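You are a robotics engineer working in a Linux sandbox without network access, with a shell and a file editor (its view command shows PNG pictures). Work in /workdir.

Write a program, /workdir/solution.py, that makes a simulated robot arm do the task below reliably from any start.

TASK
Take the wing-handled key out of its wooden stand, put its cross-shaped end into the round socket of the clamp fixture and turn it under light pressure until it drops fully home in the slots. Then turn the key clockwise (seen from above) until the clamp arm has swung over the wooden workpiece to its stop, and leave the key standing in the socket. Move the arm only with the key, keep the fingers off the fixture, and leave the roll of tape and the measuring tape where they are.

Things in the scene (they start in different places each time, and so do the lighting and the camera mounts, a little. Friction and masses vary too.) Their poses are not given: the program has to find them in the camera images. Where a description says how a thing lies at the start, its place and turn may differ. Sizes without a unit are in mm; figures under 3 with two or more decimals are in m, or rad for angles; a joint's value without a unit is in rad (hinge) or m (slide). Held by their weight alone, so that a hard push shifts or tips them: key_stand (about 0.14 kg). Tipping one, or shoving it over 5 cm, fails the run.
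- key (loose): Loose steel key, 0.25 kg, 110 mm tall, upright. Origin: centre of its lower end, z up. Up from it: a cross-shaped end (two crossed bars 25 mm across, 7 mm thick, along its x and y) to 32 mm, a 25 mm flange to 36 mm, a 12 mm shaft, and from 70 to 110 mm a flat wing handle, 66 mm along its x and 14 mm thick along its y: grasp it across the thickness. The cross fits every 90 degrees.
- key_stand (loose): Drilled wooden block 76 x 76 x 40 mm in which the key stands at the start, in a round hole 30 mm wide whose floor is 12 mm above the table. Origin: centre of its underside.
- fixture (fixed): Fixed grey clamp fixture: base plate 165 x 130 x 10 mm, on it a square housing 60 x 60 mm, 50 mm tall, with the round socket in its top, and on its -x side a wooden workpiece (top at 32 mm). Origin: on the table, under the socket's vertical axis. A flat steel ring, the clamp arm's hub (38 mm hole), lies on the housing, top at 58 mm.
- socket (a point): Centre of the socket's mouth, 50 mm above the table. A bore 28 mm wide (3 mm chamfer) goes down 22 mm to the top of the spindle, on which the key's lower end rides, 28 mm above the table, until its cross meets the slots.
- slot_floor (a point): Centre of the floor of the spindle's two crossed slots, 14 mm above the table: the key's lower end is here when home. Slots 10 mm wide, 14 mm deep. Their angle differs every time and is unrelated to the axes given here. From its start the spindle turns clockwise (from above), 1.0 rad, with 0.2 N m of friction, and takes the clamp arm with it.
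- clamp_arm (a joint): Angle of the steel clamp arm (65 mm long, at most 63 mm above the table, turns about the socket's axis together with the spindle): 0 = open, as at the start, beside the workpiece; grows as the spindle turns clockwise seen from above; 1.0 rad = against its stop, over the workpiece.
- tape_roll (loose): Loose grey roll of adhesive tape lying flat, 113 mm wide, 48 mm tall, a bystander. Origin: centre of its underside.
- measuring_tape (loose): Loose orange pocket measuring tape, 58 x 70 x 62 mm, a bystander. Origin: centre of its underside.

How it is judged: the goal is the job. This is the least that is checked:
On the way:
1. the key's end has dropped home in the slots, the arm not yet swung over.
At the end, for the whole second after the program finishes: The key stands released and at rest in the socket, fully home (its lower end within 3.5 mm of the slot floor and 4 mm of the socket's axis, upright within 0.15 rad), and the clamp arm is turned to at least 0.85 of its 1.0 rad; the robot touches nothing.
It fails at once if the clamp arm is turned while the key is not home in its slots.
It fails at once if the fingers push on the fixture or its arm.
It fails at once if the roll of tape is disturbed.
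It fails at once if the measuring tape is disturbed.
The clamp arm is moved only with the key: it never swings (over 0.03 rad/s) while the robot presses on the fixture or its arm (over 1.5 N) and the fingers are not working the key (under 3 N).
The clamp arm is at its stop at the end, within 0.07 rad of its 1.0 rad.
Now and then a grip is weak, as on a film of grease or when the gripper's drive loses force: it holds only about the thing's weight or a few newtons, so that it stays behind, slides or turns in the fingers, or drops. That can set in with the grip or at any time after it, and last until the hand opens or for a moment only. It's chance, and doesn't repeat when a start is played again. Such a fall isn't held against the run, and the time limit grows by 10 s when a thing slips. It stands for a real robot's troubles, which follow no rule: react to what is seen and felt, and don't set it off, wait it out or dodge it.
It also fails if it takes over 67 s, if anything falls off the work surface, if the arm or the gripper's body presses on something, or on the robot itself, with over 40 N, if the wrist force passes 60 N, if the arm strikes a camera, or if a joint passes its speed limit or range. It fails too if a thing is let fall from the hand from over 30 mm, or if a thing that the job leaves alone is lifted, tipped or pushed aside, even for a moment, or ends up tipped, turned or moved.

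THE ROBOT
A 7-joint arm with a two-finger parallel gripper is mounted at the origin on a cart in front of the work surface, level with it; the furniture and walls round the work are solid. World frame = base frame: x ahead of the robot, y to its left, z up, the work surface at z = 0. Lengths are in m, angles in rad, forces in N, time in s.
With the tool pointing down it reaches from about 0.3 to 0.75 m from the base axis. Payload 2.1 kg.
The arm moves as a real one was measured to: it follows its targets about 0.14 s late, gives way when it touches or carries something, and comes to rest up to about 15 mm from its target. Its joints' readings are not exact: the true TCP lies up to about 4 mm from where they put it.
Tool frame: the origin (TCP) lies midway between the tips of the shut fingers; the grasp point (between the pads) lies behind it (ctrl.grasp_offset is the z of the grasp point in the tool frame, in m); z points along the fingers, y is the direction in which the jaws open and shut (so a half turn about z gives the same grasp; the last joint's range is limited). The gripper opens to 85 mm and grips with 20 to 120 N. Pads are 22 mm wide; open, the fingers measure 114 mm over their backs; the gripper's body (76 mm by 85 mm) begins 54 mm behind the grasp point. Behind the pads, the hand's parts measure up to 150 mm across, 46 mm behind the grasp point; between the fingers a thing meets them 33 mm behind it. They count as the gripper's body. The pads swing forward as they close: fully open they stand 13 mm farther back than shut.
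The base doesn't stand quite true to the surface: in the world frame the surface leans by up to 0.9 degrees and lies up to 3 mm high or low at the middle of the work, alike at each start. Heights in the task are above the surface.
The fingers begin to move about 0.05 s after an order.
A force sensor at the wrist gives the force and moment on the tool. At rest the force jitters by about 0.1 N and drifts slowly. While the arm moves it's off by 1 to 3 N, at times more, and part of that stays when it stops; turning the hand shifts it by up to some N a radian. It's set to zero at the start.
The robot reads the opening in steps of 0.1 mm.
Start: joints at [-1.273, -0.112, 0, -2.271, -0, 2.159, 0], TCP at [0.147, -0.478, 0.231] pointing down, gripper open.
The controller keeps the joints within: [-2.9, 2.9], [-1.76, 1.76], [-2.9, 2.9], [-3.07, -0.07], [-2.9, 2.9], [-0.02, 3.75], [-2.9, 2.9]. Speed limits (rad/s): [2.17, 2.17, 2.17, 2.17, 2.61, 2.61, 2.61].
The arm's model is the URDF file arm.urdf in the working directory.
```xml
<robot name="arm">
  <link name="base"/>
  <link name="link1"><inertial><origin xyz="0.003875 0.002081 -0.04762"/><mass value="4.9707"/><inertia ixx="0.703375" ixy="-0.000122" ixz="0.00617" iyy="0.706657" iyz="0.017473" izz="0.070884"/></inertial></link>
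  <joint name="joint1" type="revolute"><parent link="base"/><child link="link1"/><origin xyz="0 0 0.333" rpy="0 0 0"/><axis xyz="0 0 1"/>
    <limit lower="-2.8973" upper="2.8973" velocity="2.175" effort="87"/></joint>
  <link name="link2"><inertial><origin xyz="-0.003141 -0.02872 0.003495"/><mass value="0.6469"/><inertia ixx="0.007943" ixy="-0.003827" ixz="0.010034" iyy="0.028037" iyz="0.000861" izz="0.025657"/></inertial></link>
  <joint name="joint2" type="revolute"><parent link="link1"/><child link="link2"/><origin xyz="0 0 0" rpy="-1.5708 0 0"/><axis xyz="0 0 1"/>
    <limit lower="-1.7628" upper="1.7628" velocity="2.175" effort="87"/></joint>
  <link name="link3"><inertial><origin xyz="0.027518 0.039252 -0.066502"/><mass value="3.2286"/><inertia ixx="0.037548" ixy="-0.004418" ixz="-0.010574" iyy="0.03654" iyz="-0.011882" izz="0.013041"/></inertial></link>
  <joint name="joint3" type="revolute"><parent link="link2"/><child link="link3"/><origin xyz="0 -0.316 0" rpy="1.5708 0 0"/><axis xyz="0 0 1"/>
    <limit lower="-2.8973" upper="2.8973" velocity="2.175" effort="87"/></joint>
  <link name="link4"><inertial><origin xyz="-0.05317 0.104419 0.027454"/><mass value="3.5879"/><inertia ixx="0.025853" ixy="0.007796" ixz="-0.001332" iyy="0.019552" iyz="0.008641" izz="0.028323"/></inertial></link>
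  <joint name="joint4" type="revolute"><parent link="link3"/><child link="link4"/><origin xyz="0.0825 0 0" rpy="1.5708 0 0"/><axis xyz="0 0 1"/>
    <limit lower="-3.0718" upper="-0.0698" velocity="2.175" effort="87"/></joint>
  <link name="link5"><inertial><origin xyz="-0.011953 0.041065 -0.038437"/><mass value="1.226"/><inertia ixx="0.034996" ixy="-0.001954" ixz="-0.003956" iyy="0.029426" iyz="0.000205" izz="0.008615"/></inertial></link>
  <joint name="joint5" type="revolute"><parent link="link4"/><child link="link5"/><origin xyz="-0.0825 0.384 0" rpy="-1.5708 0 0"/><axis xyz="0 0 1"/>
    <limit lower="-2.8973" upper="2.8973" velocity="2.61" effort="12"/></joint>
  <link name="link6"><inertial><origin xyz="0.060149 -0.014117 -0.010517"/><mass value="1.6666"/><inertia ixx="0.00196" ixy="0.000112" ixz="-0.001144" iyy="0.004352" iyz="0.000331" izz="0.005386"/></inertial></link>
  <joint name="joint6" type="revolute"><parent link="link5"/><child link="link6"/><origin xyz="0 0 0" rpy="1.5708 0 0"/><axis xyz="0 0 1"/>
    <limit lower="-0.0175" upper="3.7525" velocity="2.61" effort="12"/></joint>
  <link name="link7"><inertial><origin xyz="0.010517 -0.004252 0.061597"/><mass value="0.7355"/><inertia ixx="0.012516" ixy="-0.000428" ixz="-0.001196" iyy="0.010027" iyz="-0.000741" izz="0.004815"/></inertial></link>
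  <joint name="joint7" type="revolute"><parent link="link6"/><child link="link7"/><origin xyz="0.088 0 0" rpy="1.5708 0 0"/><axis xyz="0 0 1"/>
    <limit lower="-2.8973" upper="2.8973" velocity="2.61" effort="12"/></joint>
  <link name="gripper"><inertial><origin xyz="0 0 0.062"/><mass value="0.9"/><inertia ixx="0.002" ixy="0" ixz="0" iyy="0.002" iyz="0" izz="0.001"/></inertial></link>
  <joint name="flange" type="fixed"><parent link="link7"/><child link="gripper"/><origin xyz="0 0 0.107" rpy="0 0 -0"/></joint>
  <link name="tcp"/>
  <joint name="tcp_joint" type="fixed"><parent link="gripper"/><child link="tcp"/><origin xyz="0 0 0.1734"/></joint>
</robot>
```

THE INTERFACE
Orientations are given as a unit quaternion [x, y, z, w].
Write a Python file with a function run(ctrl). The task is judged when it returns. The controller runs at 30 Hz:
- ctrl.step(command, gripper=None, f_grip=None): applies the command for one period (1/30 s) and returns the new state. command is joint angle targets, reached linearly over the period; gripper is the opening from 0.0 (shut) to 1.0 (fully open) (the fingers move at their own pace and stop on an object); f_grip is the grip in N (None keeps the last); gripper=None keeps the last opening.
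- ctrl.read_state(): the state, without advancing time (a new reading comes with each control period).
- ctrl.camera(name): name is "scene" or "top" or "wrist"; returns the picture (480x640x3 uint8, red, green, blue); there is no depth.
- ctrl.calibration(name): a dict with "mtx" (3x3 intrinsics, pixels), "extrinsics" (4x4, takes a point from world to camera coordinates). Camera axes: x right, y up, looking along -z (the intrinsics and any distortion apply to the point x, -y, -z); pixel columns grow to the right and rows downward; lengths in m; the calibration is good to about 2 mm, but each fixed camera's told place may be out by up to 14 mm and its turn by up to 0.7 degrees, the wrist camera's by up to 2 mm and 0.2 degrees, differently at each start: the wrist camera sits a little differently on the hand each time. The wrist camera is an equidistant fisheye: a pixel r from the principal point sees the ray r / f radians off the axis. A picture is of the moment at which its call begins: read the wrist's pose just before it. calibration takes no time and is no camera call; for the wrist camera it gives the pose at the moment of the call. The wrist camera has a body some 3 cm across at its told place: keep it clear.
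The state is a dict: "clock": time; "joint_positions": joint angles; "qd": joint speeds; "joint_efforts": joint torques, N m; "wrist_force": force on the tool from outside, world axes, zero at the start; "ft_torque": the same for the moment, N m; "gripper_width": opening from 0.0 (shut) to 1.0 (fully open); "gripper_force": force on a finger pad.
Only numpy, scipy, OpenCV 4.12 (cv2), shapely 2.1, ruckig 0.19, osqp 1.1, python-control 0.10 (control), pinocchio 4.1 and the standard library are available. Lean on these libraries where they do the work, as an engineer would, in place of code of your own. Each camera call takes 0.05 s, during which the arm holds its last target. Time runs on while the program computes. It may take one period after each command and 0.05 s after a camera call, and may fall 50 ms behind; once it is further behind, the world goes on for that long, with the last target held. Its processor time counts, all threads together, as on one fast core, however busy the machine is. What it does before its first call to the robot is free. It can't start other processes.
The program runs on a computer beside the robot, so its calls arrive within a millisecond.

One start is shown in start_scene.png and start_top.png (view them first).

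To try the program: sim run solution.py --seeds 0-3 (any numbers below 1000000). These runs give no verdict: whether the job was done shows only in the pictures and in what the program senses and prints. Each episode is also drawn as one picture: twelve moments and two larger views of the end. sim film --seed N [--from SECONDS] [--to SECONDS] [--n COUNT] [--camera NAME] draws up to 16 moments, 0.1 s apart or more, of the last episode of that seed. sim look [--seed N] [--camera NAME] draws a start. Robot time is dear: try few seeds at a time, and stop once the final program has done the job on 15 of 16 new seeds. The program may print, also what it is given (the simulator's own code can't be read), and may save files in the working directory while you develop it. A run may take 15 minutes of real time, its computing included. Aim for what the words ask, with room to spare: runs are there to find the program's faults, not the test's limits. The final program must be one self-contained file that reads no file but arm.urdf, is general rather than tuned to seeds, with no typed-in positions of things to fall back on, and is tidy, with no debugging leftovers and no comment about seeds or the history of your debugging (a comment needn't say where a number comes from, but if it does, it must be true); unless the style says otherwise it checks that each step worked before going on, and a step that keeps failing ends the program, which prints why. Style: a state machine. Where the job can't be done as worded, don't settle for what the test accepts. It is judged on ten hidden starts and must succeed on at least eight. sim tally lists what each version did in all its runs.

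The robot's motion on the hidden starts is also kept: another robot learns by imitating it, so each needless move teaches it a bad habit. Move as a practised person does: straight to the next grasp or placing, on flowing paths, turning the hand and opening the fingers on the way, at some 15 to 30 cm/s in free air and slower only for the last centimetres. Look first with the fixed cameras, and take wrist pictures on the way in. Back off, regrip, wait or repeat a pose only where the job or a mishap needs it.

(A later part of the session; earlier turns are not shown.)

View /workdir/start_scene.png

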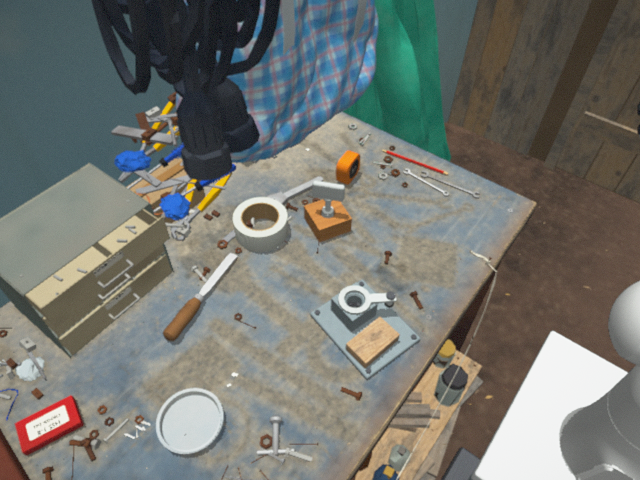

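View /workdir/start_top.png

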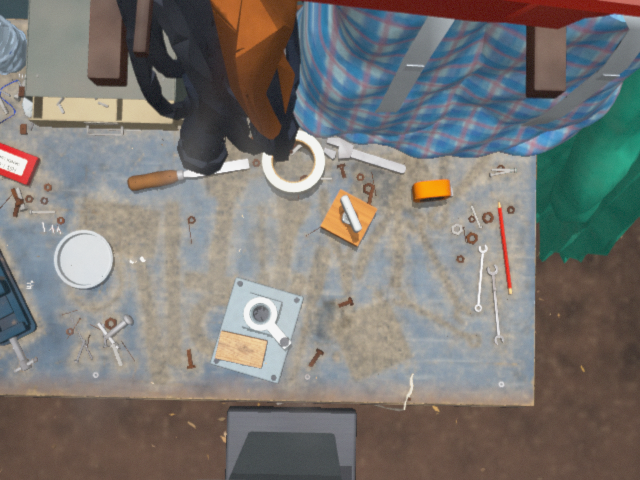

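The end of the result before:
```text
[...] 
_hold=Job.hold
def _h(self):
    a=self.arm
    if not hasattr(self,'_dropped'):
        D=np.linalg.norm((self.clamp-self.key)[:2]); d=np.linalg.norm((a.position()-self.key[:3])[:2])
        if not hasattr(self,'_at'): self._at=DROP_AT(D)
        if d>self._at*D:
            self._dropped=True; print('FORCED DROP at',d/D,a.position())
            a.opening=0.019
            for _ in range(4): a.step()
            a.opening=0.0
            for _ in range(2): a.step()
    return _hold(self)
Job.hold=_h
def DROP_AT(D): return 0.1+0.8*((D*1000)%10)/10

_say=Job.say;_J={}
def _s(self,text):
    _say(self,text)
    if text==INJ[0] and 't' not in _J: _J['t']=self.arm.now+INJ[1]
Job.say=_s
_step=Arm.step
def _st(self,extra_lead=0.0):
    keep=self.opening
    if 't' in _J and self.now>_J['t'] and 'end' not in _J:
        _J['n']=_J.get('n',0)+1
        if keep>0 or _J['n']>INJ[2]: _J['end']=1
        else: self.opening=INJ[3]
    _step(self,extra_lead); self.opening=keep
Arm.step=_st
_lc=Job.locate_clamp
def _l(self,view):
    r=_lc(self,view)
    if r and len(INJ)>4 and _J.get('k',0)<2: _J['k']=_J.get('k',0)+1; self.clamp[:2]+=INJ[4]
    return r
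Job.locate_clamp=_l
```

```bash
cd /workdir && sed -n 1000,1150p solution.py
```

```bash
cd /workdir && cat dev/lib.py dev/p_drop.py dev/p_log.py > dev/drop.py && sim run dev/drop.py --seeds 33
(cat dev/lib.py; echo 'INJ=("seek",0.3,99,0.0145)'; cat dev/p_inj.py dev/p_log.py) > dev/injA.py; sim run dev/injA.py --seeds 47
(cat dev/lib.py; echo 'INJ=("turn",0.7,99,0.017)'; cat dev/p_inj.py dev/p_log.py) > dev/injB.py; sim run dev/injB.py --seeds 48
(cat dev/lib.py; echo 'INJ=("insert",0.45,5,0.018)'; cat dev/p_inj.py dev/p_log.py) > dev/injC.py; sim run dev/injC.py --seeds 49
```

```text
        arm.run_until(rise.end)
        if not (self.locate_key(view, (0.002, 0.002, 0.005, 0.06))
                or self.locate_key(arm.picture(), (0.002, 0.002, 0.008, 0.1))):
            raise Failure("the last pictures do not confirm that the key stands in the socket")
        clamp, support, errors = self.fit_clamp(view, upright(self.key), self.clamp - (0, 0, 0, min(self.swung, SWING)),
                                                (0.002, 0.002, 0.002, 0.12))
        if support > MIN_SUPPORT and errors[YAW] < 0.02:
            self.swung = self.clamp[YAW] - clamp[YAW]
        height = self.key[Z] - self.clamp[Z]
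        self.say(f"clamp arm at {self.swung:.2f} rad, key's end {1000 * height:.0f} mm above the table")
        return None if self.swung > SWING - 0.07 and height < IN_SLOTS else self.regrip

    def put_back(self):
        """Set a slipping key down where it was picked up."""
        arm = self.arm
        arm.brake()
        if not self.hand_empty():
            self.track_held(arm.picture())
        if arm.position()[Z] > self.key[Z] + 0.003:
            arm.move((*self.key[:2], -self.held[3]), (X, Y, PITCH), ramp=0.3)
            self.set_down(self.key[Z])
        return self.regrip

    def regrip(self):
        """Open the fingers round the standing key and aim at it afresh."""
        self.let_go()
        self.arm.run_until(self.arm.now + 0.1)
        if not self.locate_key(self.arm.picture(), (0.002, 0.002, 0.006, 0.12)):
            self.say("the key is not where it was expected")
            return self.search
        self.aim_at_key(speed=0.12, ramp=0.4)
        return self.grasp

    def regrip_in_socket(self):
        """Leave the key standing in the socket for a new grip."""
        height = np.clip(self.end_height(), SLOT_FLOOR + 0.004, SPINDLE_TOP - 0.004)
        self.key = np.r_[self.clamp[:3] + height * UP, self.arm.yaw()]
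        return self.regrip

    def back_out(self):
        """Lift the key's end clear of the socket, turn the hand for a fresh view, and aim again."""
        arm = self.arm
        arm.relax()
        arm.yielding = False
        rise = arm.move(self.clamp[Z] + ENTRY_HEIGHT, Z, speed=0.1, ramp=0.35)
        arm.move(nearest(arm.yaw() + 0.4, bearing(self.clamp) - 0.25, 1.1), YAW, start=rise.time_of(0.6))
        while arm.now < arm.finish_time() - 0.1:
            self.hold()
            if self.hand_empty():
                arm.brake()
                return self.regrip_in_socket
        view = arm.picture()
        if self.track_held(view) == "moved" and self.end_height() < IN_BORE:
            return self.regrip_in_socket
        if not self.locate_clamp(view) or self.end_height() < ENTRY_HEIGHT - 0.005:
            return self.back_out
        self.aim_at_socket()
        arm.run_until(arm.finish_time() - 0.1)
        return self.insert

    def search(self):
        """Take the arm out of the top camera's view and look for the lost key."""
        arm = self.arm
        if self.view_error is None:
            raise Failure("the wrist camera does not show the key in its stand")
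        arm.brake()
        self.let_go(FULL_OPENING)
        rise = arm.move(self.start_pose[Z], Z)
        arm.move(self.start_pose, start=rise.time_of(0.5))
        arm.run_until(arm.finish_time())
        view = arm.fixed_picture("top")
        fallen, area = spot_fallen_key(self.first_view, view)
        if area > 0.0003:
            self.fallen = fallen + np.r_[self.view_error, self.clamp[Z], 0, 0, 0]
            return self.move_clear
        error = np.r_[self.view_error, 0.0]
        bore = self.clamp[:3] + HUB_TOP * UP - error
        before, after = (v.plan(bore, 0.010, 0.002)[0].mean() for v in (self.first_view, view))
        foot = self.clamp[:3] + IN_SLOTS * UP if after > 1.25 * before else self.key[:3]
        self.key = np.r_[foot, spot_heading(view, foot - error)]
        return self.reach

    def move_clear(self):
        """Pick the fallen key up by its cross or shaft, and lay it where there is room to stand it up."""
        arm = self.arm
        if not self.hover_over_fallen(nearest(self.fallen[YAW], bearing(self.fallen), np.pi)):
            return self.search
        things, yaw, table = self.obstacles(), nearest(self.fallen[YAW], arm.yaw(), np.pi), self.clamp[Z]
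        tips, width = self.choose_grip(things)
        spot = self.choose_spot(things)
        arm.opening = width + 0.016
        over = arm.move((*tips[:2], yaw), (X, Y, YAW), ramp=0.4)
        arm.move(tips[Z], Z, start=over.end - 0.45, speed=0.15)
        arm.run_until(arm.finish_time() - 0.1)
        if not self.close(width, 0.006):
            return self.search
        arm.steer_point(transform(np.linalg.inv(arm.hand()), self.fallen[:3]))
        arm.lift = KEY_WEIGHT
        turn = wrap(bearing(spot) + np.pi / 2 - yaw, np.pi)
        heading = self.fallen[YAW] + turn
        pitch = (LYING_FLAT[1] - self.fallen[PITCH]) * np.cos(yaw - self.fallen[YAW])
        middle = spot - 0.03 * np.array([np.cos(heading), np.sin(heading)])
        rise = arm.move(table + 0.12, Z, speed=0.2)
        travel = arm.move((*middle, yaw + turn, pitch), (X, Y, YAW, PITCH), start=rise.time_of(0.6))
        arm.run_until(travel.end - 0.4)
        self.set_down(table + LYING_FLAT[0] + 0.02 * abs(np.sin(self.fallen[ROLL])))
        if self.hand_empty():
            return self.search
        self.fallen = np.r_[middle, table + LYING_FLAT[0], heading, LYING_FLAT[1:]]
        self.let_go(width + 0.03)
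        arm.run_until(arm.move(table + 0.12, Z).time_of(0.4))
        return self.stand_up

    def stand_up(self):
        """Take the lying key by the ends of its wings with the hand leaning one way, and lean it the other way."""
        arm = self.arm
        if not self.hover_over_fallen(nearest(self.fallen[YAW], bearing(self.fallen), 2 * np.pi)):
            return self.search
        if abs(self.fallen[ROLL]) > 0.3:
            return self.move_clear
        yaw, table = nearest(self.fallen[YAW], arm.yaw(), 2 * np.pi), self.fallen[Z] - LYING_FLAT[0]
        key = lying(np.r_[self.fallen[:4], LYING_FLAT[1:]])
        pose = np.r_[transform(key, 0.076 * UP)[:2], table + 0.0075, yaw, np.pi / 4, 0.0]
        back = np.r_[pose_matrix(pose)[:3, Z], 0, 0, 0]
        lean = arm.move(pose + 0.05 * back, turn_speed=1.0)
        arm.move(pose, start=lean.end - 0.25, speed=0.1)
        arm.run_until(arm.finish_time() - 0.1)
        if not self.close(2 * HANDLE_HALF[X], 0.006):
            return self.search
        arm.steer_point(transform(np.linalg.inv(arm.hand()), key[:3, 3]))
        arm.lift = KEY_WEIGHT
        foot = np.r_[transform(key, HANDLE_CENTRE)[:2], table]
        rise = arm.move(table + 0.03, Z, ramp=0.35)
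        tilt = arm.move((*foot[:2], -np.pi / 4 - LYING_FLAT[1]), (X, Y, PITCH), start=rise.time_of(0.2), turn_speed=1.0)
        arm.run_until(tilt.end - 0.3)
        self.set_down(table)
        if self.hand_empty():
            return self.search
        self.key = np.r_[arm.position(), yaw + np.pi / 2]
        self.let_go(FULL_OPENING)
        away = arm.move(arm.goal()[:3] - 0.04 * arm.hand()[:3, Z] + 0.04 * UP, (X, Y, Z), speed=0.15)
        arm.run_until(arm.move(0.0, PITCH, start=away.time_of(0.3), turn_speed=1.0).time_of(0.6))
        return self.reach


def run(ctrl):
    Job(ctrl).run()
```

```text
seed 33: ran (40.04 s, 0.61 s of it while the program computed)
  peaks (forces smoothed over 0.04 s; joint_speed as a share of its limit): {'wrist_N': 8.44, 'joint_speed': 0.67}
  printed:
      0.0 s  survey
      0.1 s  reach
       key [ 0.4436 -0.0498  0.0123 -0.7981] 0.7142857142857143 [0.0004 0.0002 0.002  0.0088] [-0.0004 -0.0018  0.0003 -0.0302]
       key [ 0.4423 -0.0518  0.0125 -0.7924] 0.7761194029850746 [0.0001 0.0002 0.0007 0.0041] [-0.0013 -0.002   0.0002  0.0058]
      2.6 s  grasp
       grasp [-0.0001  0.0009 -0.0116  0.      0.    ] [ 0.0005 -0.0001 -0.012  -0.0006 -0.0074] 0.8589743589743589
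      3.5 s  carry
       held [-0.      0.     -0.0001 -0.0003 -0.0007] 0.9493670886075949
       held [-0.0001 -0.      0.0001 -0.0024 -0.0013] 0.9230769230769231
    FORCED DROP at 0.26502306966591616 [ 0.4825 -0.0159  0.0958]
       held [-0.     -0.      0.0001  0.0033  0.0004] 0.26865671641791045
            [-0.0014 -0.      0.0158 -0.0943 -0.0002] 0.43283582089552236
      4.9 s  the key has left the fingers
      4.9 s  search
       spot [ 0.592  -0.034   0.0105  5.3058  0.08    0.    ] 1873.5519
      8.9 s  move_clear
       fallen [ 0.5919 -0.0312  0.0093  5.326   0.0548  0.011 ] 0.7710843373493976 [0.0002 0.0002 0.0013 0.0036 0.0293 0.027 ] [-0.0004  0.0006 -0.0017  0.0202 -0.0252  0.011 ]
     17.4 s  stand_up
       fallen [ 0.4737 -0.2144  0.0112  4.2355  0.0403  0.0099] 0.6927710843373494 [0.0002 0.0002 0.0014 0.0039 0.0307 0.0279] [-0.0001 -0.001   0.0002  0.004  -0.0397  0.0099]
     24.3 s  reach
       key [ 0.4642 -0.235   0.0029 -0.4633] 0.725925925925926 [0.0002 0.0002 0.001  0.0061] [ 0.0044  0.0061 -0.0045  0.0136]
       key [ 0.4645 -0.2349  0.0029 -0.472 ] 0.88 [0.0002 0.0002 0.0007 0.0044] [ 0.0003  0.      0.     -0.0088]
     26.1 s  grasp
       grasp [-0.0004 -0.0003 -0.0113  0.      0.    ] [-0.     -0.0003 -0.0113 -0.0004 -0.004 ] 0.875
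     27.0 s  carry
       held [-0.0009 -0.0001  0.0014  0.0082  0.0009] 0.6987951807228916
            [ 0.0002 -0.      0.0078 -0.0013  0.0005] 0.9397590361445783
     27.4 s  the key has moved in the fingers by 8 mm and 0.00 rad
     27.4 s  put_back
       held [ 0.      0.      0.      0.0002 -0.0002] 0.9397590361445783
     28.6 s  regrip
       key [ 0.4658 -0.2352  0.002  -0.47  ] 0.9047619047619048 [0.0002 0.0002 0.0012 0.004 ] [ 0.001   0.0003 -0.0008  0.002 ]
     28.9 s  grasp
       grasp [-0.0003 -0.     -0.0114  0.      0.    ] [-0.0004 -0.0002 -0.0115 -0.0002 -0.0017] 0.8636363636363636
     29.6 s  carry
       held [-0.0001 -0.      0.0001 -0.0005 -0.0001] 0.9090909090909091
       held [-0.      0.      0.      0.0006 -0.0008] 0.9318181818181818
       held [ 0.     -0.      0.0001  0.0001 -0.0009] 0.9431818181818182
       held [-0.     -0.      0.     -0.     -0.0006] 0.9090909090909091
       held [ 0.     -0.      0.      0.0001 -0.0007] 0.9090909090909091
       held [-0.      0.     -0.0002  0.0012 -0.0001] 0.9090909090909091
       clamp [ 0.5904  0.0841 -0.0007  3.9228] 0.7256637168141593 [0.0002 0.0002 0.0009 0.0056] [-0.0024  0.0007 -0.0011  0.0092]
     31.8 s  insert
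       held [-0.0001  0.     -0.0002 -0.0001 -0.0004] 0.875
       clamp [ 0.5901  0.0833 -0.0009  3.9228] 0.7448979591836735 [0.0002 0.0002 0.0009 0.0056] [-0.0003 -0.0008 -0.0002  0.0001]
     32.6 s  seek
       seek 0.028254586088154787 1.3521325352394136 0.014251456952083949
       held [ 0.0001 -0.      0.0002  0.0039  0.0008] 0.7840909090909091
            [ 0.     -0.      0.0006 -0.0139  0.0013] 0.8620689655172413
     35.9 s  turn
       turn 1.022520071899683 1.1342806007978596
     37.6 s  release
       key [ 0.5906  0.0831  0.0147 -0.2137] 0.8244274809160306 [0.0002 0.0001 0.0007 0.0047] [-0.0004  0.0009  0.0013  0.0483]
        [0.5898 0.0827 0.001  2.9182] 0.8495575221238938 [0.0002 0.0002 0.0008 0.0044]
     38.7 s  clamp arm at 1.00 rad, key's end 16 mm above the table
     38.7 s  done: the key stands home in the socket and the clamp arm is at its stop
    /workdir/data/run_217518850.pkl
seed 33 drawn, picture: /workdir/pics/film_69_33.png
1 run
seed 47: ran (15.42 s, 0.1 s of it while the program computed)
  peaks (forces smoothed over 0.04 s; joint_speed as a share of its limit): {'wrist_N': 10.3, 'joint_speed': 0.38}
  printed:
      0.0 s  survey
      0.1 s  reach
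       key [ 0.6116  0.1848  0.0097 -0.6631] 0.6859504132231405 [0.0002 0.0002 0.001  0.0068] [ 0.0016 -0.0012 -0.0023  0.035 ]
       key [ 0.6096  0.1828  0.0098 -0.6635] 0.8623188405797102 [0.0002 0.0002 0.0007 0.005 ] [-0.0019 -0.002   0.     -0.0004]
      3.8 s  grasp
       grasp [-0.0002  0.0003 -0.0115  0.      0.    ] [ 0.0006  0.0001 -0.0131 -0.0023  0.0021] 0.8977272727272727
      4.7 s  carry
       held [ 0.      0.     -0.0001  0.0004 -0.0008] 0.9204545454545454
       held [ 0.     -0.      0.0001  0.0004 -0.0005] 0.9090909090909091
       held [ 0.0001  0.      0.0001 -0.0007 -0.0013] 0.9090909090909091
       held [ 0.0001  0.      0.0001 -0.0004 -0.001 ] 0.8735632183908046
       held [ 0.0001  0.      0.0001 -0.0006 -0.0006] 0.8863636363636364
       held [ 0.      0.      0.     -0.0001 -0.0004] 0.8181818181818182
       clamp [ 0.4825 -0.1275  0.0002  3.7944] 0.6914893617021277 [0.0002 0.0004 0.0013 0.0061] [0.0046 0.0021 0.0024 0.0111]
      6.7 s  insert
       held [ 0.0001 -0.      0.0001  0.0006 -0.0009] 0.7727272727272727
            [ 0.0002  0.      0.0002  0.001  -0.0012] 0.7727272727272727
       clamp [ 0.4836 -0.1262 -0.0004  3.7884] 0.9130434782608695 [0.0002 0.0002 0.0008 0.0049] [ 0.0011  0.0013 -0.0006 -0.006 ]
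      7.5 s  seek
      7.9 s  the grip has given way
      7.9 s  regrip_in_socket
      7.9 s  regrip
       key [ 0.4848 -0.1269  0.029  -0.5852] 0.8548387096774194 [0.0002 0.0003 0.0011 0.004 ] [ 0.0012 -0.0007  0.0054  0.0123]
      8.3 s  grasp
       grasp [ 0.0003  0.0001 -0.0117  0.      0.    ] [ 0.0003  0.0002 -0.012  -0.0023 -0.0014] 0.8850574712643678
      8.8 s  seek
       seek 0.029776971315444253 0.9454974332658439 0.01576265825891536
       held [ 0.0001 -0.      0.0001 -0.0036  0.0013] 0.8045977011494253
     11.1 s  turn
       turn 1.1075845868395695 1.121575271203687
     13.0 s  release
       key [ 0.4838 -0.1266  0.0157 -0.7312] 0.7615384615384615 [0.0002 0.0003 0.0008 0.0058] [0.0002 0.0011 0.0004 0.0393]
        [ 0.4833 -0.1263  0.0022  2.7869] 0.9557522123893806 [0.0002 0.0002 0.0008 0.0043]
     14.1 s  clamp arm at 1.00 rad, key's end 16 mm above the table
     14.1 s  done: the key stands home in the socket and the clamp arm is at its stop
    /workdir/data/run_217563504.pkl
seed 47 drawn, picture: /workdir/pics/film_70_47.png
1 run
seed 48: ran (13.04 s, 0.17 s of it while the program computed)
  peaks (forces smoothed over 0.04 s; joint_speed as a share of its limit): {'wrist_N': 8.83, 'joint_speed': 0.44}
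  printed:
      0.0 s  survey
      0.1 s  reach
       key [0.5149 0.121  0.0115 1.2959] 0.8920863309352518 [0.0002 0.0004 0.001  0.0049] [-0.0011  0.005  -0.0005  0.0392]
       key [0.5152 0.1206 0.0126 1.2931] 0.928 [0.0001 0.0002 0.0006 0.0037] [ 0.0003 -0.0004  0.0011 -0.0027]
      3.3 s  grasp
       grasp [-0.0007 -0.0004 -0.0115  0.      0.    ] [-0.0008  0.0006 -0.0122  0.0067  0.0014] 0.9438202247191011
      4.2 s  carry
       held [-0.0001 -0.      0.      0.0006  0.0002] 0.9333333333333333
       held [ 0.0001 -0.      0.      0.0006  0.0004] 0.9325842696629213
       held [-0.      0.     -0.0001  0.0017 -0.0004] 0.9222222222222223
       held [-0.0001  0.     -0.0001  0.0019 -0.0014] 0.9111111111111111
       clamp [ 0.5939 -0.033   0.0013  4.3171] 0.8333333333333334 [0.0002 0.0002 0.0011 0.0054] [-0.0023 -0.0012  0.0007  0.018 ]
      5.7 s  insert
       held [-0.      0.     -0.0002  0.0023  0.    ] 0.8777777777777778
       clamp [ 0.594  -0.0328  0.0011  4.3192] 0.8829787234042553 [0.0002 0.0001 0.0008 0.0051] [ 0.0001  0.0002 -0.0002  0.0021]
      6.5 s  seek
       seek 0.02913247824458038 0.16082850017789924 0.015410978435325746
       held [-0.0001  0.     -0.0001 -0.002  -0.0006] 0.7640449438202247
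            [-0.0002  0.     -0.0002 -0.007  -0.0016] 0.8181818181818182
      7.5 s  turn
      8.3 s  the grip has given way
      8.3 s  regrip_in_socket
      8.3 s  regrip
       key [ 0.5948 -0.0328  0.0136 -0.1756] 0.6046511627906976 [0.0003 0.0002 0.0013 0.0054] [ 0.0008  0.     -0.0055  0.0274]
      8.7 s  grasp
       grasp [ 0.0001  0.0006 -0.0114  0.      0.    ] [ 0.0002  0.0011 -0.0121 -0.0005  0.0005] 0.6741573033707865
      9.2 s  seek
       seek 0.0 0.002156020024841915 0.013215902218900406
       held [-0.      0.     -0.      0.0002 -0.0002] 0.7272727272727273
            [-0.0003  0.     -0.0001 -0.0377 -0.0025] 0.7058823529411765
      9.4 s  turn
       turn 1.0498095103592755 0.5562488121530403
     10.6 s  release
       key [ 0.5939 -0.032   0.0149 -0.6895] 0.7651515151515151 [0.0002 0.0002 0.0008 0.0054] [-0.0005  0.0009  0.0005  0.0455]
        [ 0.5935 -0.0317  0.0015  3.3137] 0.9259259259259259 [0.0002 0.0002 0.0007 0.0045]
     11.7 s  clamp arm at 1.01 rad, key's end 14 mm above the table
     11.7 s  done: the key stands home in the socket and the clamp arm is at its stop
    /workdir/data/run_217591395.pkl
seed 48 drawn, picture: /workdir/pics/film_71_48.png
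1 run
seed 49: ran (15.33 s, 0.07 s of it while the program computed)
  peaks (forces smoothed over 0.04 s; joint_speed as a share of its limit): {'wrist_N': 10.29, 'joint_speed': 0.38}
  printed:
      0.0 s  survey
      0.1 s  reach
       key [0.463  0.0098 0.0142 0.5814] 0.6434782608695652 [0.0004 0.0003 0.0013 0.0082] [0.003  0.0018 0.0022 0.0229]
       key [0.4624 0.0082 0.0133 0.5739] 0.8976377952755905 [0.0002 0.0001 0.0008 0.0043] [-0.0007 -0.0016 -0.0009 -0.0075]
      2.9 s  grasp
       grasp [-0.0008  0.0001 -0.0116  0.      0.    ] [-0.0005 -0.0007 -0.0111  0.0018 -0.0055] 0.8734177215189873
      3.7 s  carry
       held [ 0.      0.     -0.      0.0018  0.0003] 0.9113924050632911
       held [ 0.      0.     -0.0001  0.0019  0.0004] 0.9367088607594937
       held [-0.0001  0.     -0.      0.0006 -0.0005] 0.9113924050632911
       held [ 0.      0.     -0.0001  0.0017 -0.0003] 0.8481012658227848
       clamp [ 0.5243 -0.1405  0.0014  4.2613] 0.8383838383838383 [0.0003 0.0002 0.0011 0.0056] [0.0023 0.0007 0.0001 0.0158]
      5.2 s  insert
       held [ 0.0001  0.      0.0001  0.002  -0.0007] 0.9240506329113924
       clamp [ 0.5241 -0.1399  0.0014  4.2602] 0.8877551020408163 [0.0002 0.0002 0.0009 0.0051] [-0.0002  0.0006 -0.0001 -0.0012]
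       held [-0.0004  0.     -0.0003  0.0011  0.0012] 0.345679012345679
            [ 0.0004 -0.      0.0195  0.0048  0.0039] 0.735632183908046
      7.1 s  the key has moved in the fingers by 19 mm and 0.00 rad
      7.1 s  seek
      7.1 s  the grip has given way
      7.1 s  regrip_in_socket
      7.1 s  regrip
       key [ 0.5255 -0.1398  0.0316  0.0527] 0.6666666666666666 [0.0003 0.0001 0.0005 0.0062] [0.0014 0.0001 0.0065 0.0163]
      7.5 s  grasp
       grasp [-0.0002  0.     -0.0116  0.      0.    ] [-0.0001 -0.0008 -0.0104  0.0001 -0.0069] 0.7215189873417721
      8.3 s  seek
       seek 0.029101829812003915 1.2313507282654106 0.015147146802450726
       held [ 0.0001 -0.      0.0001 -0.0011  0.0001] 0.6455696202531646
            [ 0.0001 -0.      0.0004 -0.0238  0.0009] 0.6962025316455697
     11.2 s  turn
       turn 1.0384618132043368 1.1513268721299277
     12.9 s  release
       key [ 0.5248 -0.1399  0.0158  0.1683] 0.6923076923076923 [0.0003 0.0001 0.0013 0.0053] [-0.0001  0.001  -0.0008  0.0441]
        [ 0.5241 -0.1402  0.0031  3.2556] 0.9210526315789473 [0.0002 0.0001 0.0008 0.0042]
     14.0 s  clamp arm at 1.00 rad, key's end 14 mm above the table
     14.0 s  done: the key stands home in the socket and the clamp arm is at its stop
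    /workdir/data/run_217631517.pkl
seed 49 drawn, picture: /workdir/pics/film_72_49.png
1 run
```

```bash
cd /workdir && sim run solution.py --seeds 1000-1003
```

```text
seed 1000: ran (13.03 s, 0.1 s of it while the program computed)
  peaks (forces smoothed over 0.04 s; joint_speed as a share of its limit): {'wrist_N': 9.59, 'joint_speed': 0.73}
  printed:
      0.0 s  survey
      0.1 s  reach
      3.0 s  grasp
      3.9 s  carry
      5.7 s  insert
      6.6 s  seek
      8.8 s  turn
     10.6 s  release
     11.7 s  clamp arm at 1.01 rad, key's end 13 mm above the table
     11.7 s  done: the key stands home in the socket and the clamp arm is at its stop
seed 1001: ran (15.46 s, 0.07 s of it while the program computed)
  peaks (forces smoothed over 0.04 s; joint_speed as a share of its limit): {'wrist_N': 8.87, 'joint_speed': 0.4}
  printed:
      0.0 s  survey
      0.1 s  reach
      3.5 s  grasp
      4.3 s  carry
      4.5 s  the grip is weak
      4.5 s  put_back
      5.0 s  regrip
      5.3 s  grasp
      6.0 s  carry
      7.8 s  insert
      8.7 s  seek
     11.3 s  turn
     13.0 s  release
     14.2 s  clamp arm at 1.00 rad, key's end 15 mm above the table
     14.2 s  done: the key stands home in the socket and the clamp arm is at its stop
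seed 1002: ran (13.17 s, 0.08 s of it while the program computed)
  peaks (forces smoothed over 0.04 s; joint_speed as a share of its limit): {'wrist_N': 10.53, 'joint_speed': 0.38}
  printed:
      0.0 s  survey
      0.1 s  reach
      3.1 s  grasp
      4.0 s  carry
      5.5 s  insert
      6.3 s  seek
      9.0 s  turn
     10.8 s  release
     11.9 s  clamp arm at 1.02 rad, key's end 14 mm above the table
     11.9 s  done: the key stands home in the socket and the clamp arm is at its stop
seed 1003: ran (12.72 s, 0.09 s of it while the program computed)
  peaks (forces smoothed over 0.04 s; joint_speed as a share of its limit): {'wrist_N': 8.5, 'joint_speed': 0.38}
  printed:
      0.0 s  survey
      0.1 s  reach
      3.5 s  grasp
      4.4 s  carry
      6.3 s  insert
      7.1 s  seek
      8.5 s  turn
     10.3 s  release
     11.4 s  clamp arm at 1.00 rad, key's end 14 mm above the table
     11.4 s  done: the key stands home in the socket and the clamp arm is at its stop
seed 1000 drawn, picture: /workdir/pics/film_76_1000.png
seed 1001 drawn, picture: /workdir/pics/film_76_1001.png
seed 1002 drawn, picture: /workdir/pics/film_76_1002.png
seed 1003 drawn, picture: /workdir/pics/film_76_1003.png
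4 run
```

View /workdir/pics/film_76_1001.png

View /workdir/pics/film_76_1000.png

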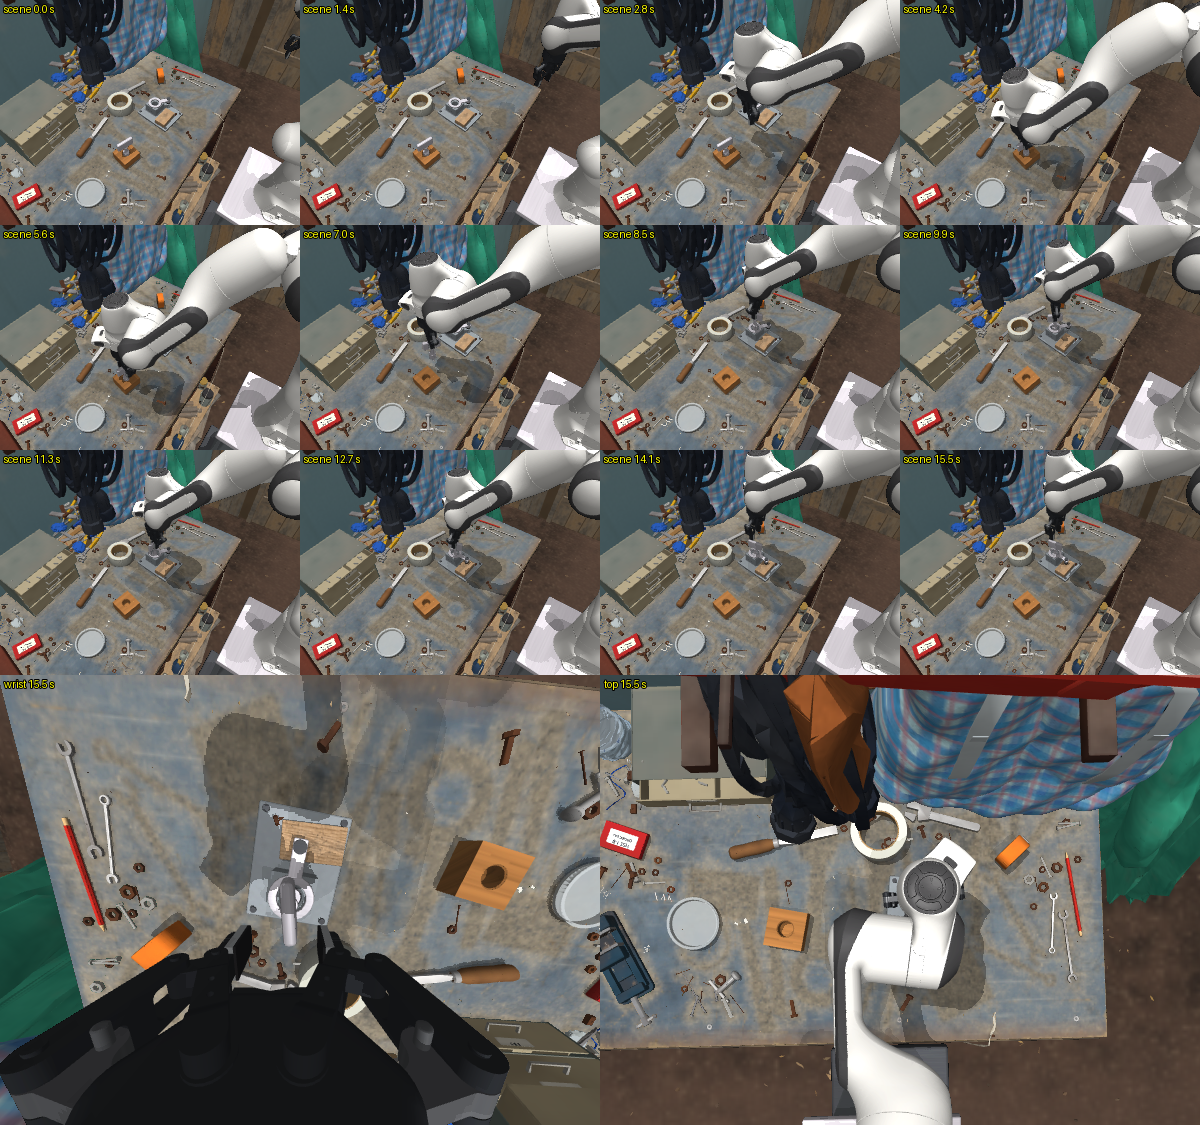

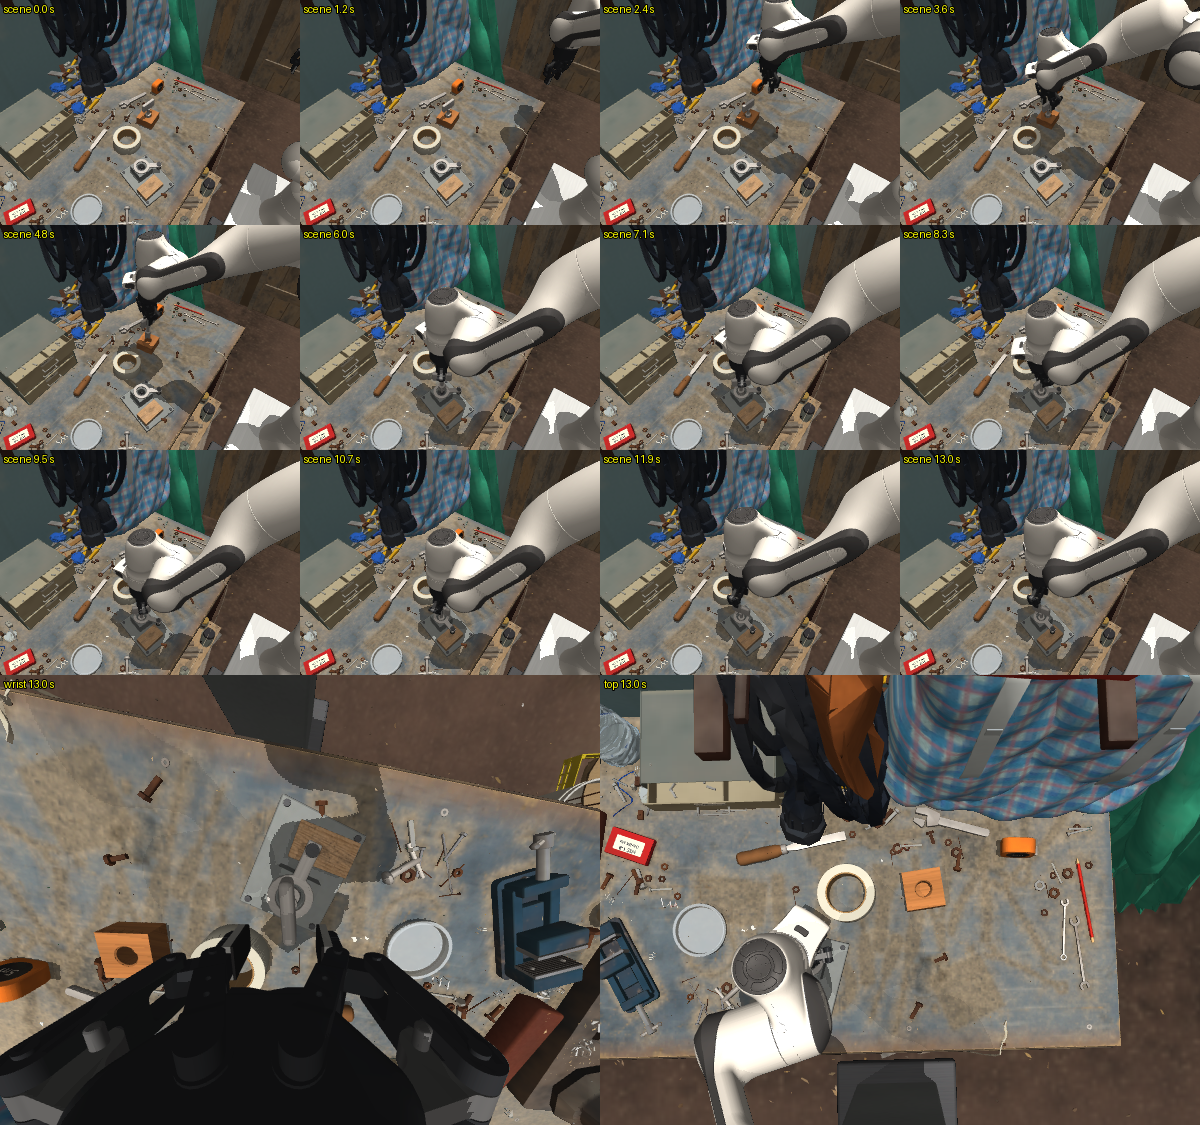

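```bash
cd /workdir && sim run solution.py --seeds 1004-1009
```

```text
seed 1004: ran (12.61 s, 0.11 s of it while the program computed)
  peaks (forces smoothed over 0.04 s; joint_speed as a share of its limit): {'wrist_N': 9.82, 'joint_speed': 0.4}
  printed:
      0.0 s  survey
      0.1 s  reach
      3.3 s  grasp
      4.1 s  carry
      6.0 s  insert
      6.8 s  seek
      8.3 s  turn
     10.2 s  release
     11.3 s  clamp arm at 1.01 rad, key's end 14 mm above the table
     11.3 s  done: the key stands home in the socket and the clamp arm is at its stop
seed 1005: ran (13.89 s, 0.16 s of it while the program computed)
  peaks (forces smoothed over 0.04 s; joint_speed as a share of its limit): {'wrist_N': 12.21, 'joint_speed': 0.4}
  printed:
      0.0 s  survey
      0.1 s  reach
      3.4 s  grasp
      4.3 s  carry
      4.6 s  the grip is weak
      4.6 s  put_back
      4.8 s  the key has moved in the fingers by 23 mm and 0.00 rad
      4.8 s  regrip
      5.2 s  grasp
      6.0 s  carry
      8.2 s  insert
      9.1 s  seek
      9.7 s  turn
     11.5 s  release
     12.6 s  clamp arm at 1.01 rad, key's end 18 mm above the table
     12.6 s  done: the key stands home in the socket and the clamp arm is at its stop
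seed 1006: ran (13.47 s, 0.1 s of it while the program computed)
  peaks (forces smoothed over 0.04 s; joint_speed as a share of its limit): {'wrist_N': 9.97, 'joint_speed': 0.38}
  printed:
      0.0 s  survey
      0.1 s  reach
      2.8 s  grasp
      3.7 s  carry
      5.5 s  insert
      6.3 s  seek
      9.2 s  turn
     11.1 s  release
     12.2 s  clamp arm at 1.00 rad, key's end 15 mm above the table
     12.2 s  done: the key stands home in the socket and the clamp arm is at its stop
seed 1007: ran (12.18 s, 0.1 s of it while the program computed)
  peaks (forces smoothed over 0.04 s; joint_speed as a share of its limit): {'wrist_N': 9.03, 'joint_speed': 0.38}
  printed:
      0.0 s  survey
      0.1 s  reach
      2.2 s  grasp
      3.2 s  carry
      5.5 s  insert
      6.4 s  seek
      8.0 s  turn
      9.8 s  release
     10.9 s  clamp arm at 1.00 rad, key's end 15 mm above the table
     10.9 s  done: the key stands home in the socket and the clamp arm is at its stop
seed 1008: ran (26.24 s, 0.71 s of it while the program computed)
  peaks (forces smoothed over 0.04 s; joint_speed as a share of its limit): {'wrist_N': 9.78, 'joint_speed': 0.37}
  printed:
      0.0 s  survey
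      0.1 s  reach
      2.4 s  grasp
      3.2 s  carry
      3.4 s  the grip is weak
      3.4 s  put_back
      3.9 s  regrip
      4.2 s  grasp
      4.8 s  carry
      6.8 s  insert
      8.8 s  the key's end is caught at the socket's mouth
      8.8 s  back_out
     10.2 s  insert
     11.2 s  seek
     12.9 s  the key has moved in the fingers by 7 mm and 0.13 rad
     12.9 s  cannot confirm that the key is home
     12.9 s  regrip_in_socket
     12.9 s  regrip
     13.2 s  the key is not where it was expected
     13.2 s  search
     17.1 s  reach
     20.8 s  grasp
     21.8 s  seek
     22.0 s  turn
     23.8 s  release
     24.9 s  clamp arm at 1.01 rad, key's end 16 mm above the table
     24.9 s  done: the key stands home in the socket and the clamp arm is at its stop
seed 1009: ran (13.57 s, 0.09 s of it while the program computed)
  peaks (forces smoothed over 0.04 s; joint_speed as a share of its limit): {'wrist_N': 8.52, 'joint_speed': 0.62}
  printed:
      0.0 s  survey
      0.1 s  reach
      3.1 s  grasp
      4.0 s  carry
      5.5 s  insert
      6.3 s  seek
      9.4 s  turn
     11.2 s  release
     12.3 s  clamp arm at 1.01 rad, key's end 16 mm above the table
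     12.3 s  done: the key stands home in the socket and the clamp arm is at its stop
seed 1004 drawn, picture: /workdir/pics/film_82_1004.png
seed 1005 drawn, picture: /workdir/pics/film_82_1005.png
seed 1006 drawn, picture: /workdir/pics/film_82_1006.png
seed 1007 drawn, picture: /workdir/pics/film_82_1007.png
seed 1008 drawn, picture: /workdir/pics/film_82_1008.png
seed 1009 drawn, picture: /workdir/pics/film_82_1009.png
6 run
```

View /workdir/pics/film_82_1008.png

```bash
cd /workdir && sim film --seed 1008 --from 4.5 --to 13.5 --n 16 --camera wrist; sim film --seed 1005 --from 8.2 --to 13 --n 16 --camera wrist; sim tally | tail -3
```

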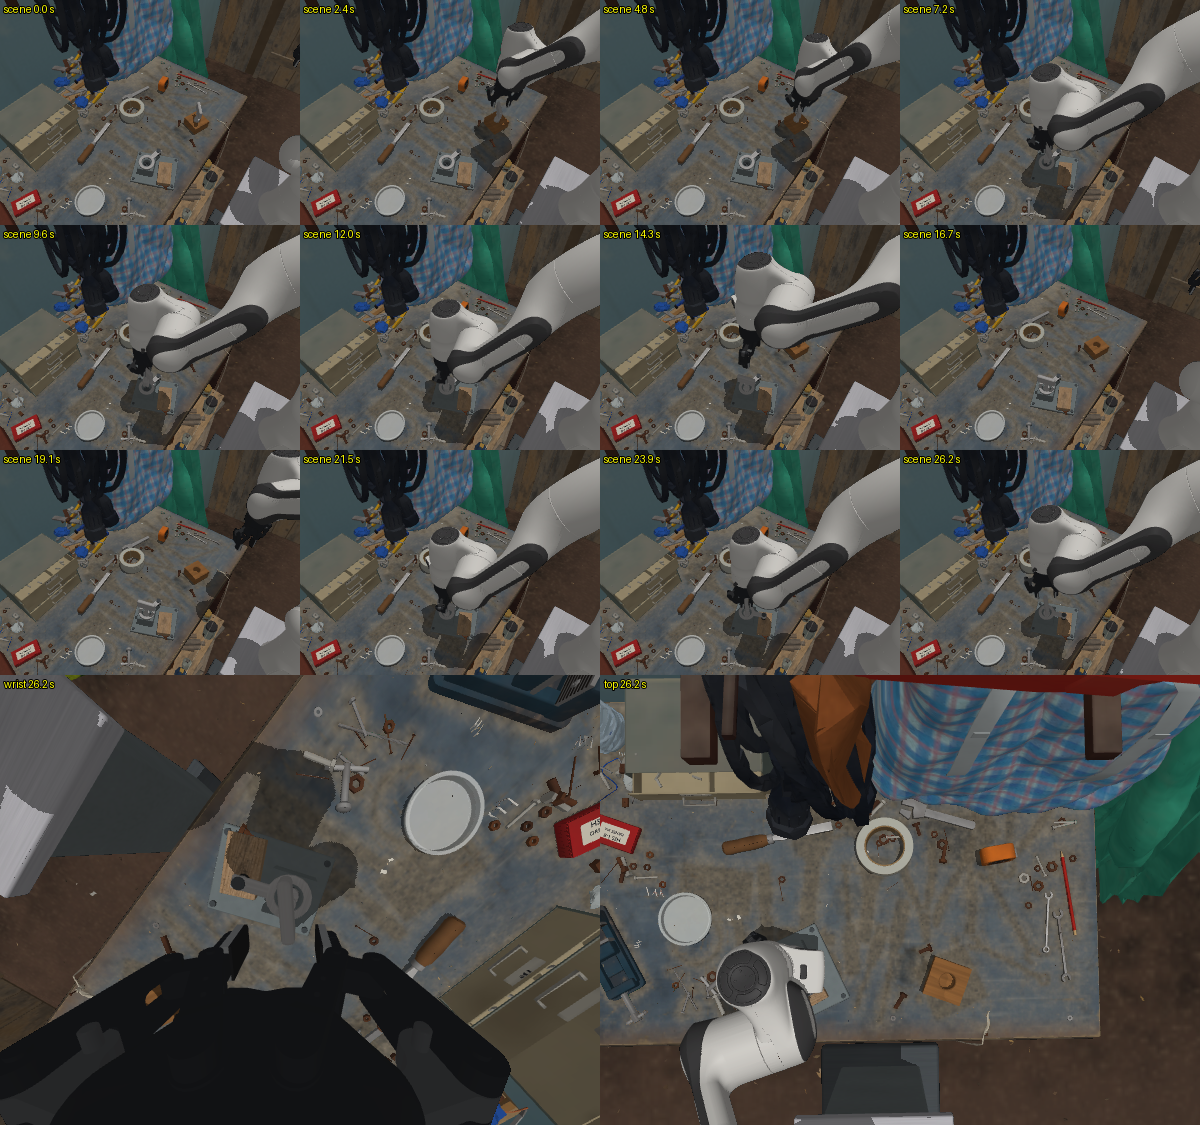

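```text
picture: /workdir/pics/part_2_1008.png
picture: /workdir/pics/part_3_1005.png
version 21, dev/injB.py: 1 runs, on seeds 48; peak wrist force 9 N, highest fall 0 mm, largest shift of a thing to be left alone 0 mm
version 22, dev/injC.py: 1 runs, on seeds 49; peak wrist force 10 N, highest fall 11 mm, largest shift of a thing to be left alone 0 mm
version 23, solution.py as it stands: 10 runs, on seeds 1000-1009; peak wrist force 12 N, highest fall 0 mm, largest shift of a thing to be left alone 0 mm
```

View /workdir/pics/part_2_1008.png

View /workdir/pics/part_3_1005.png

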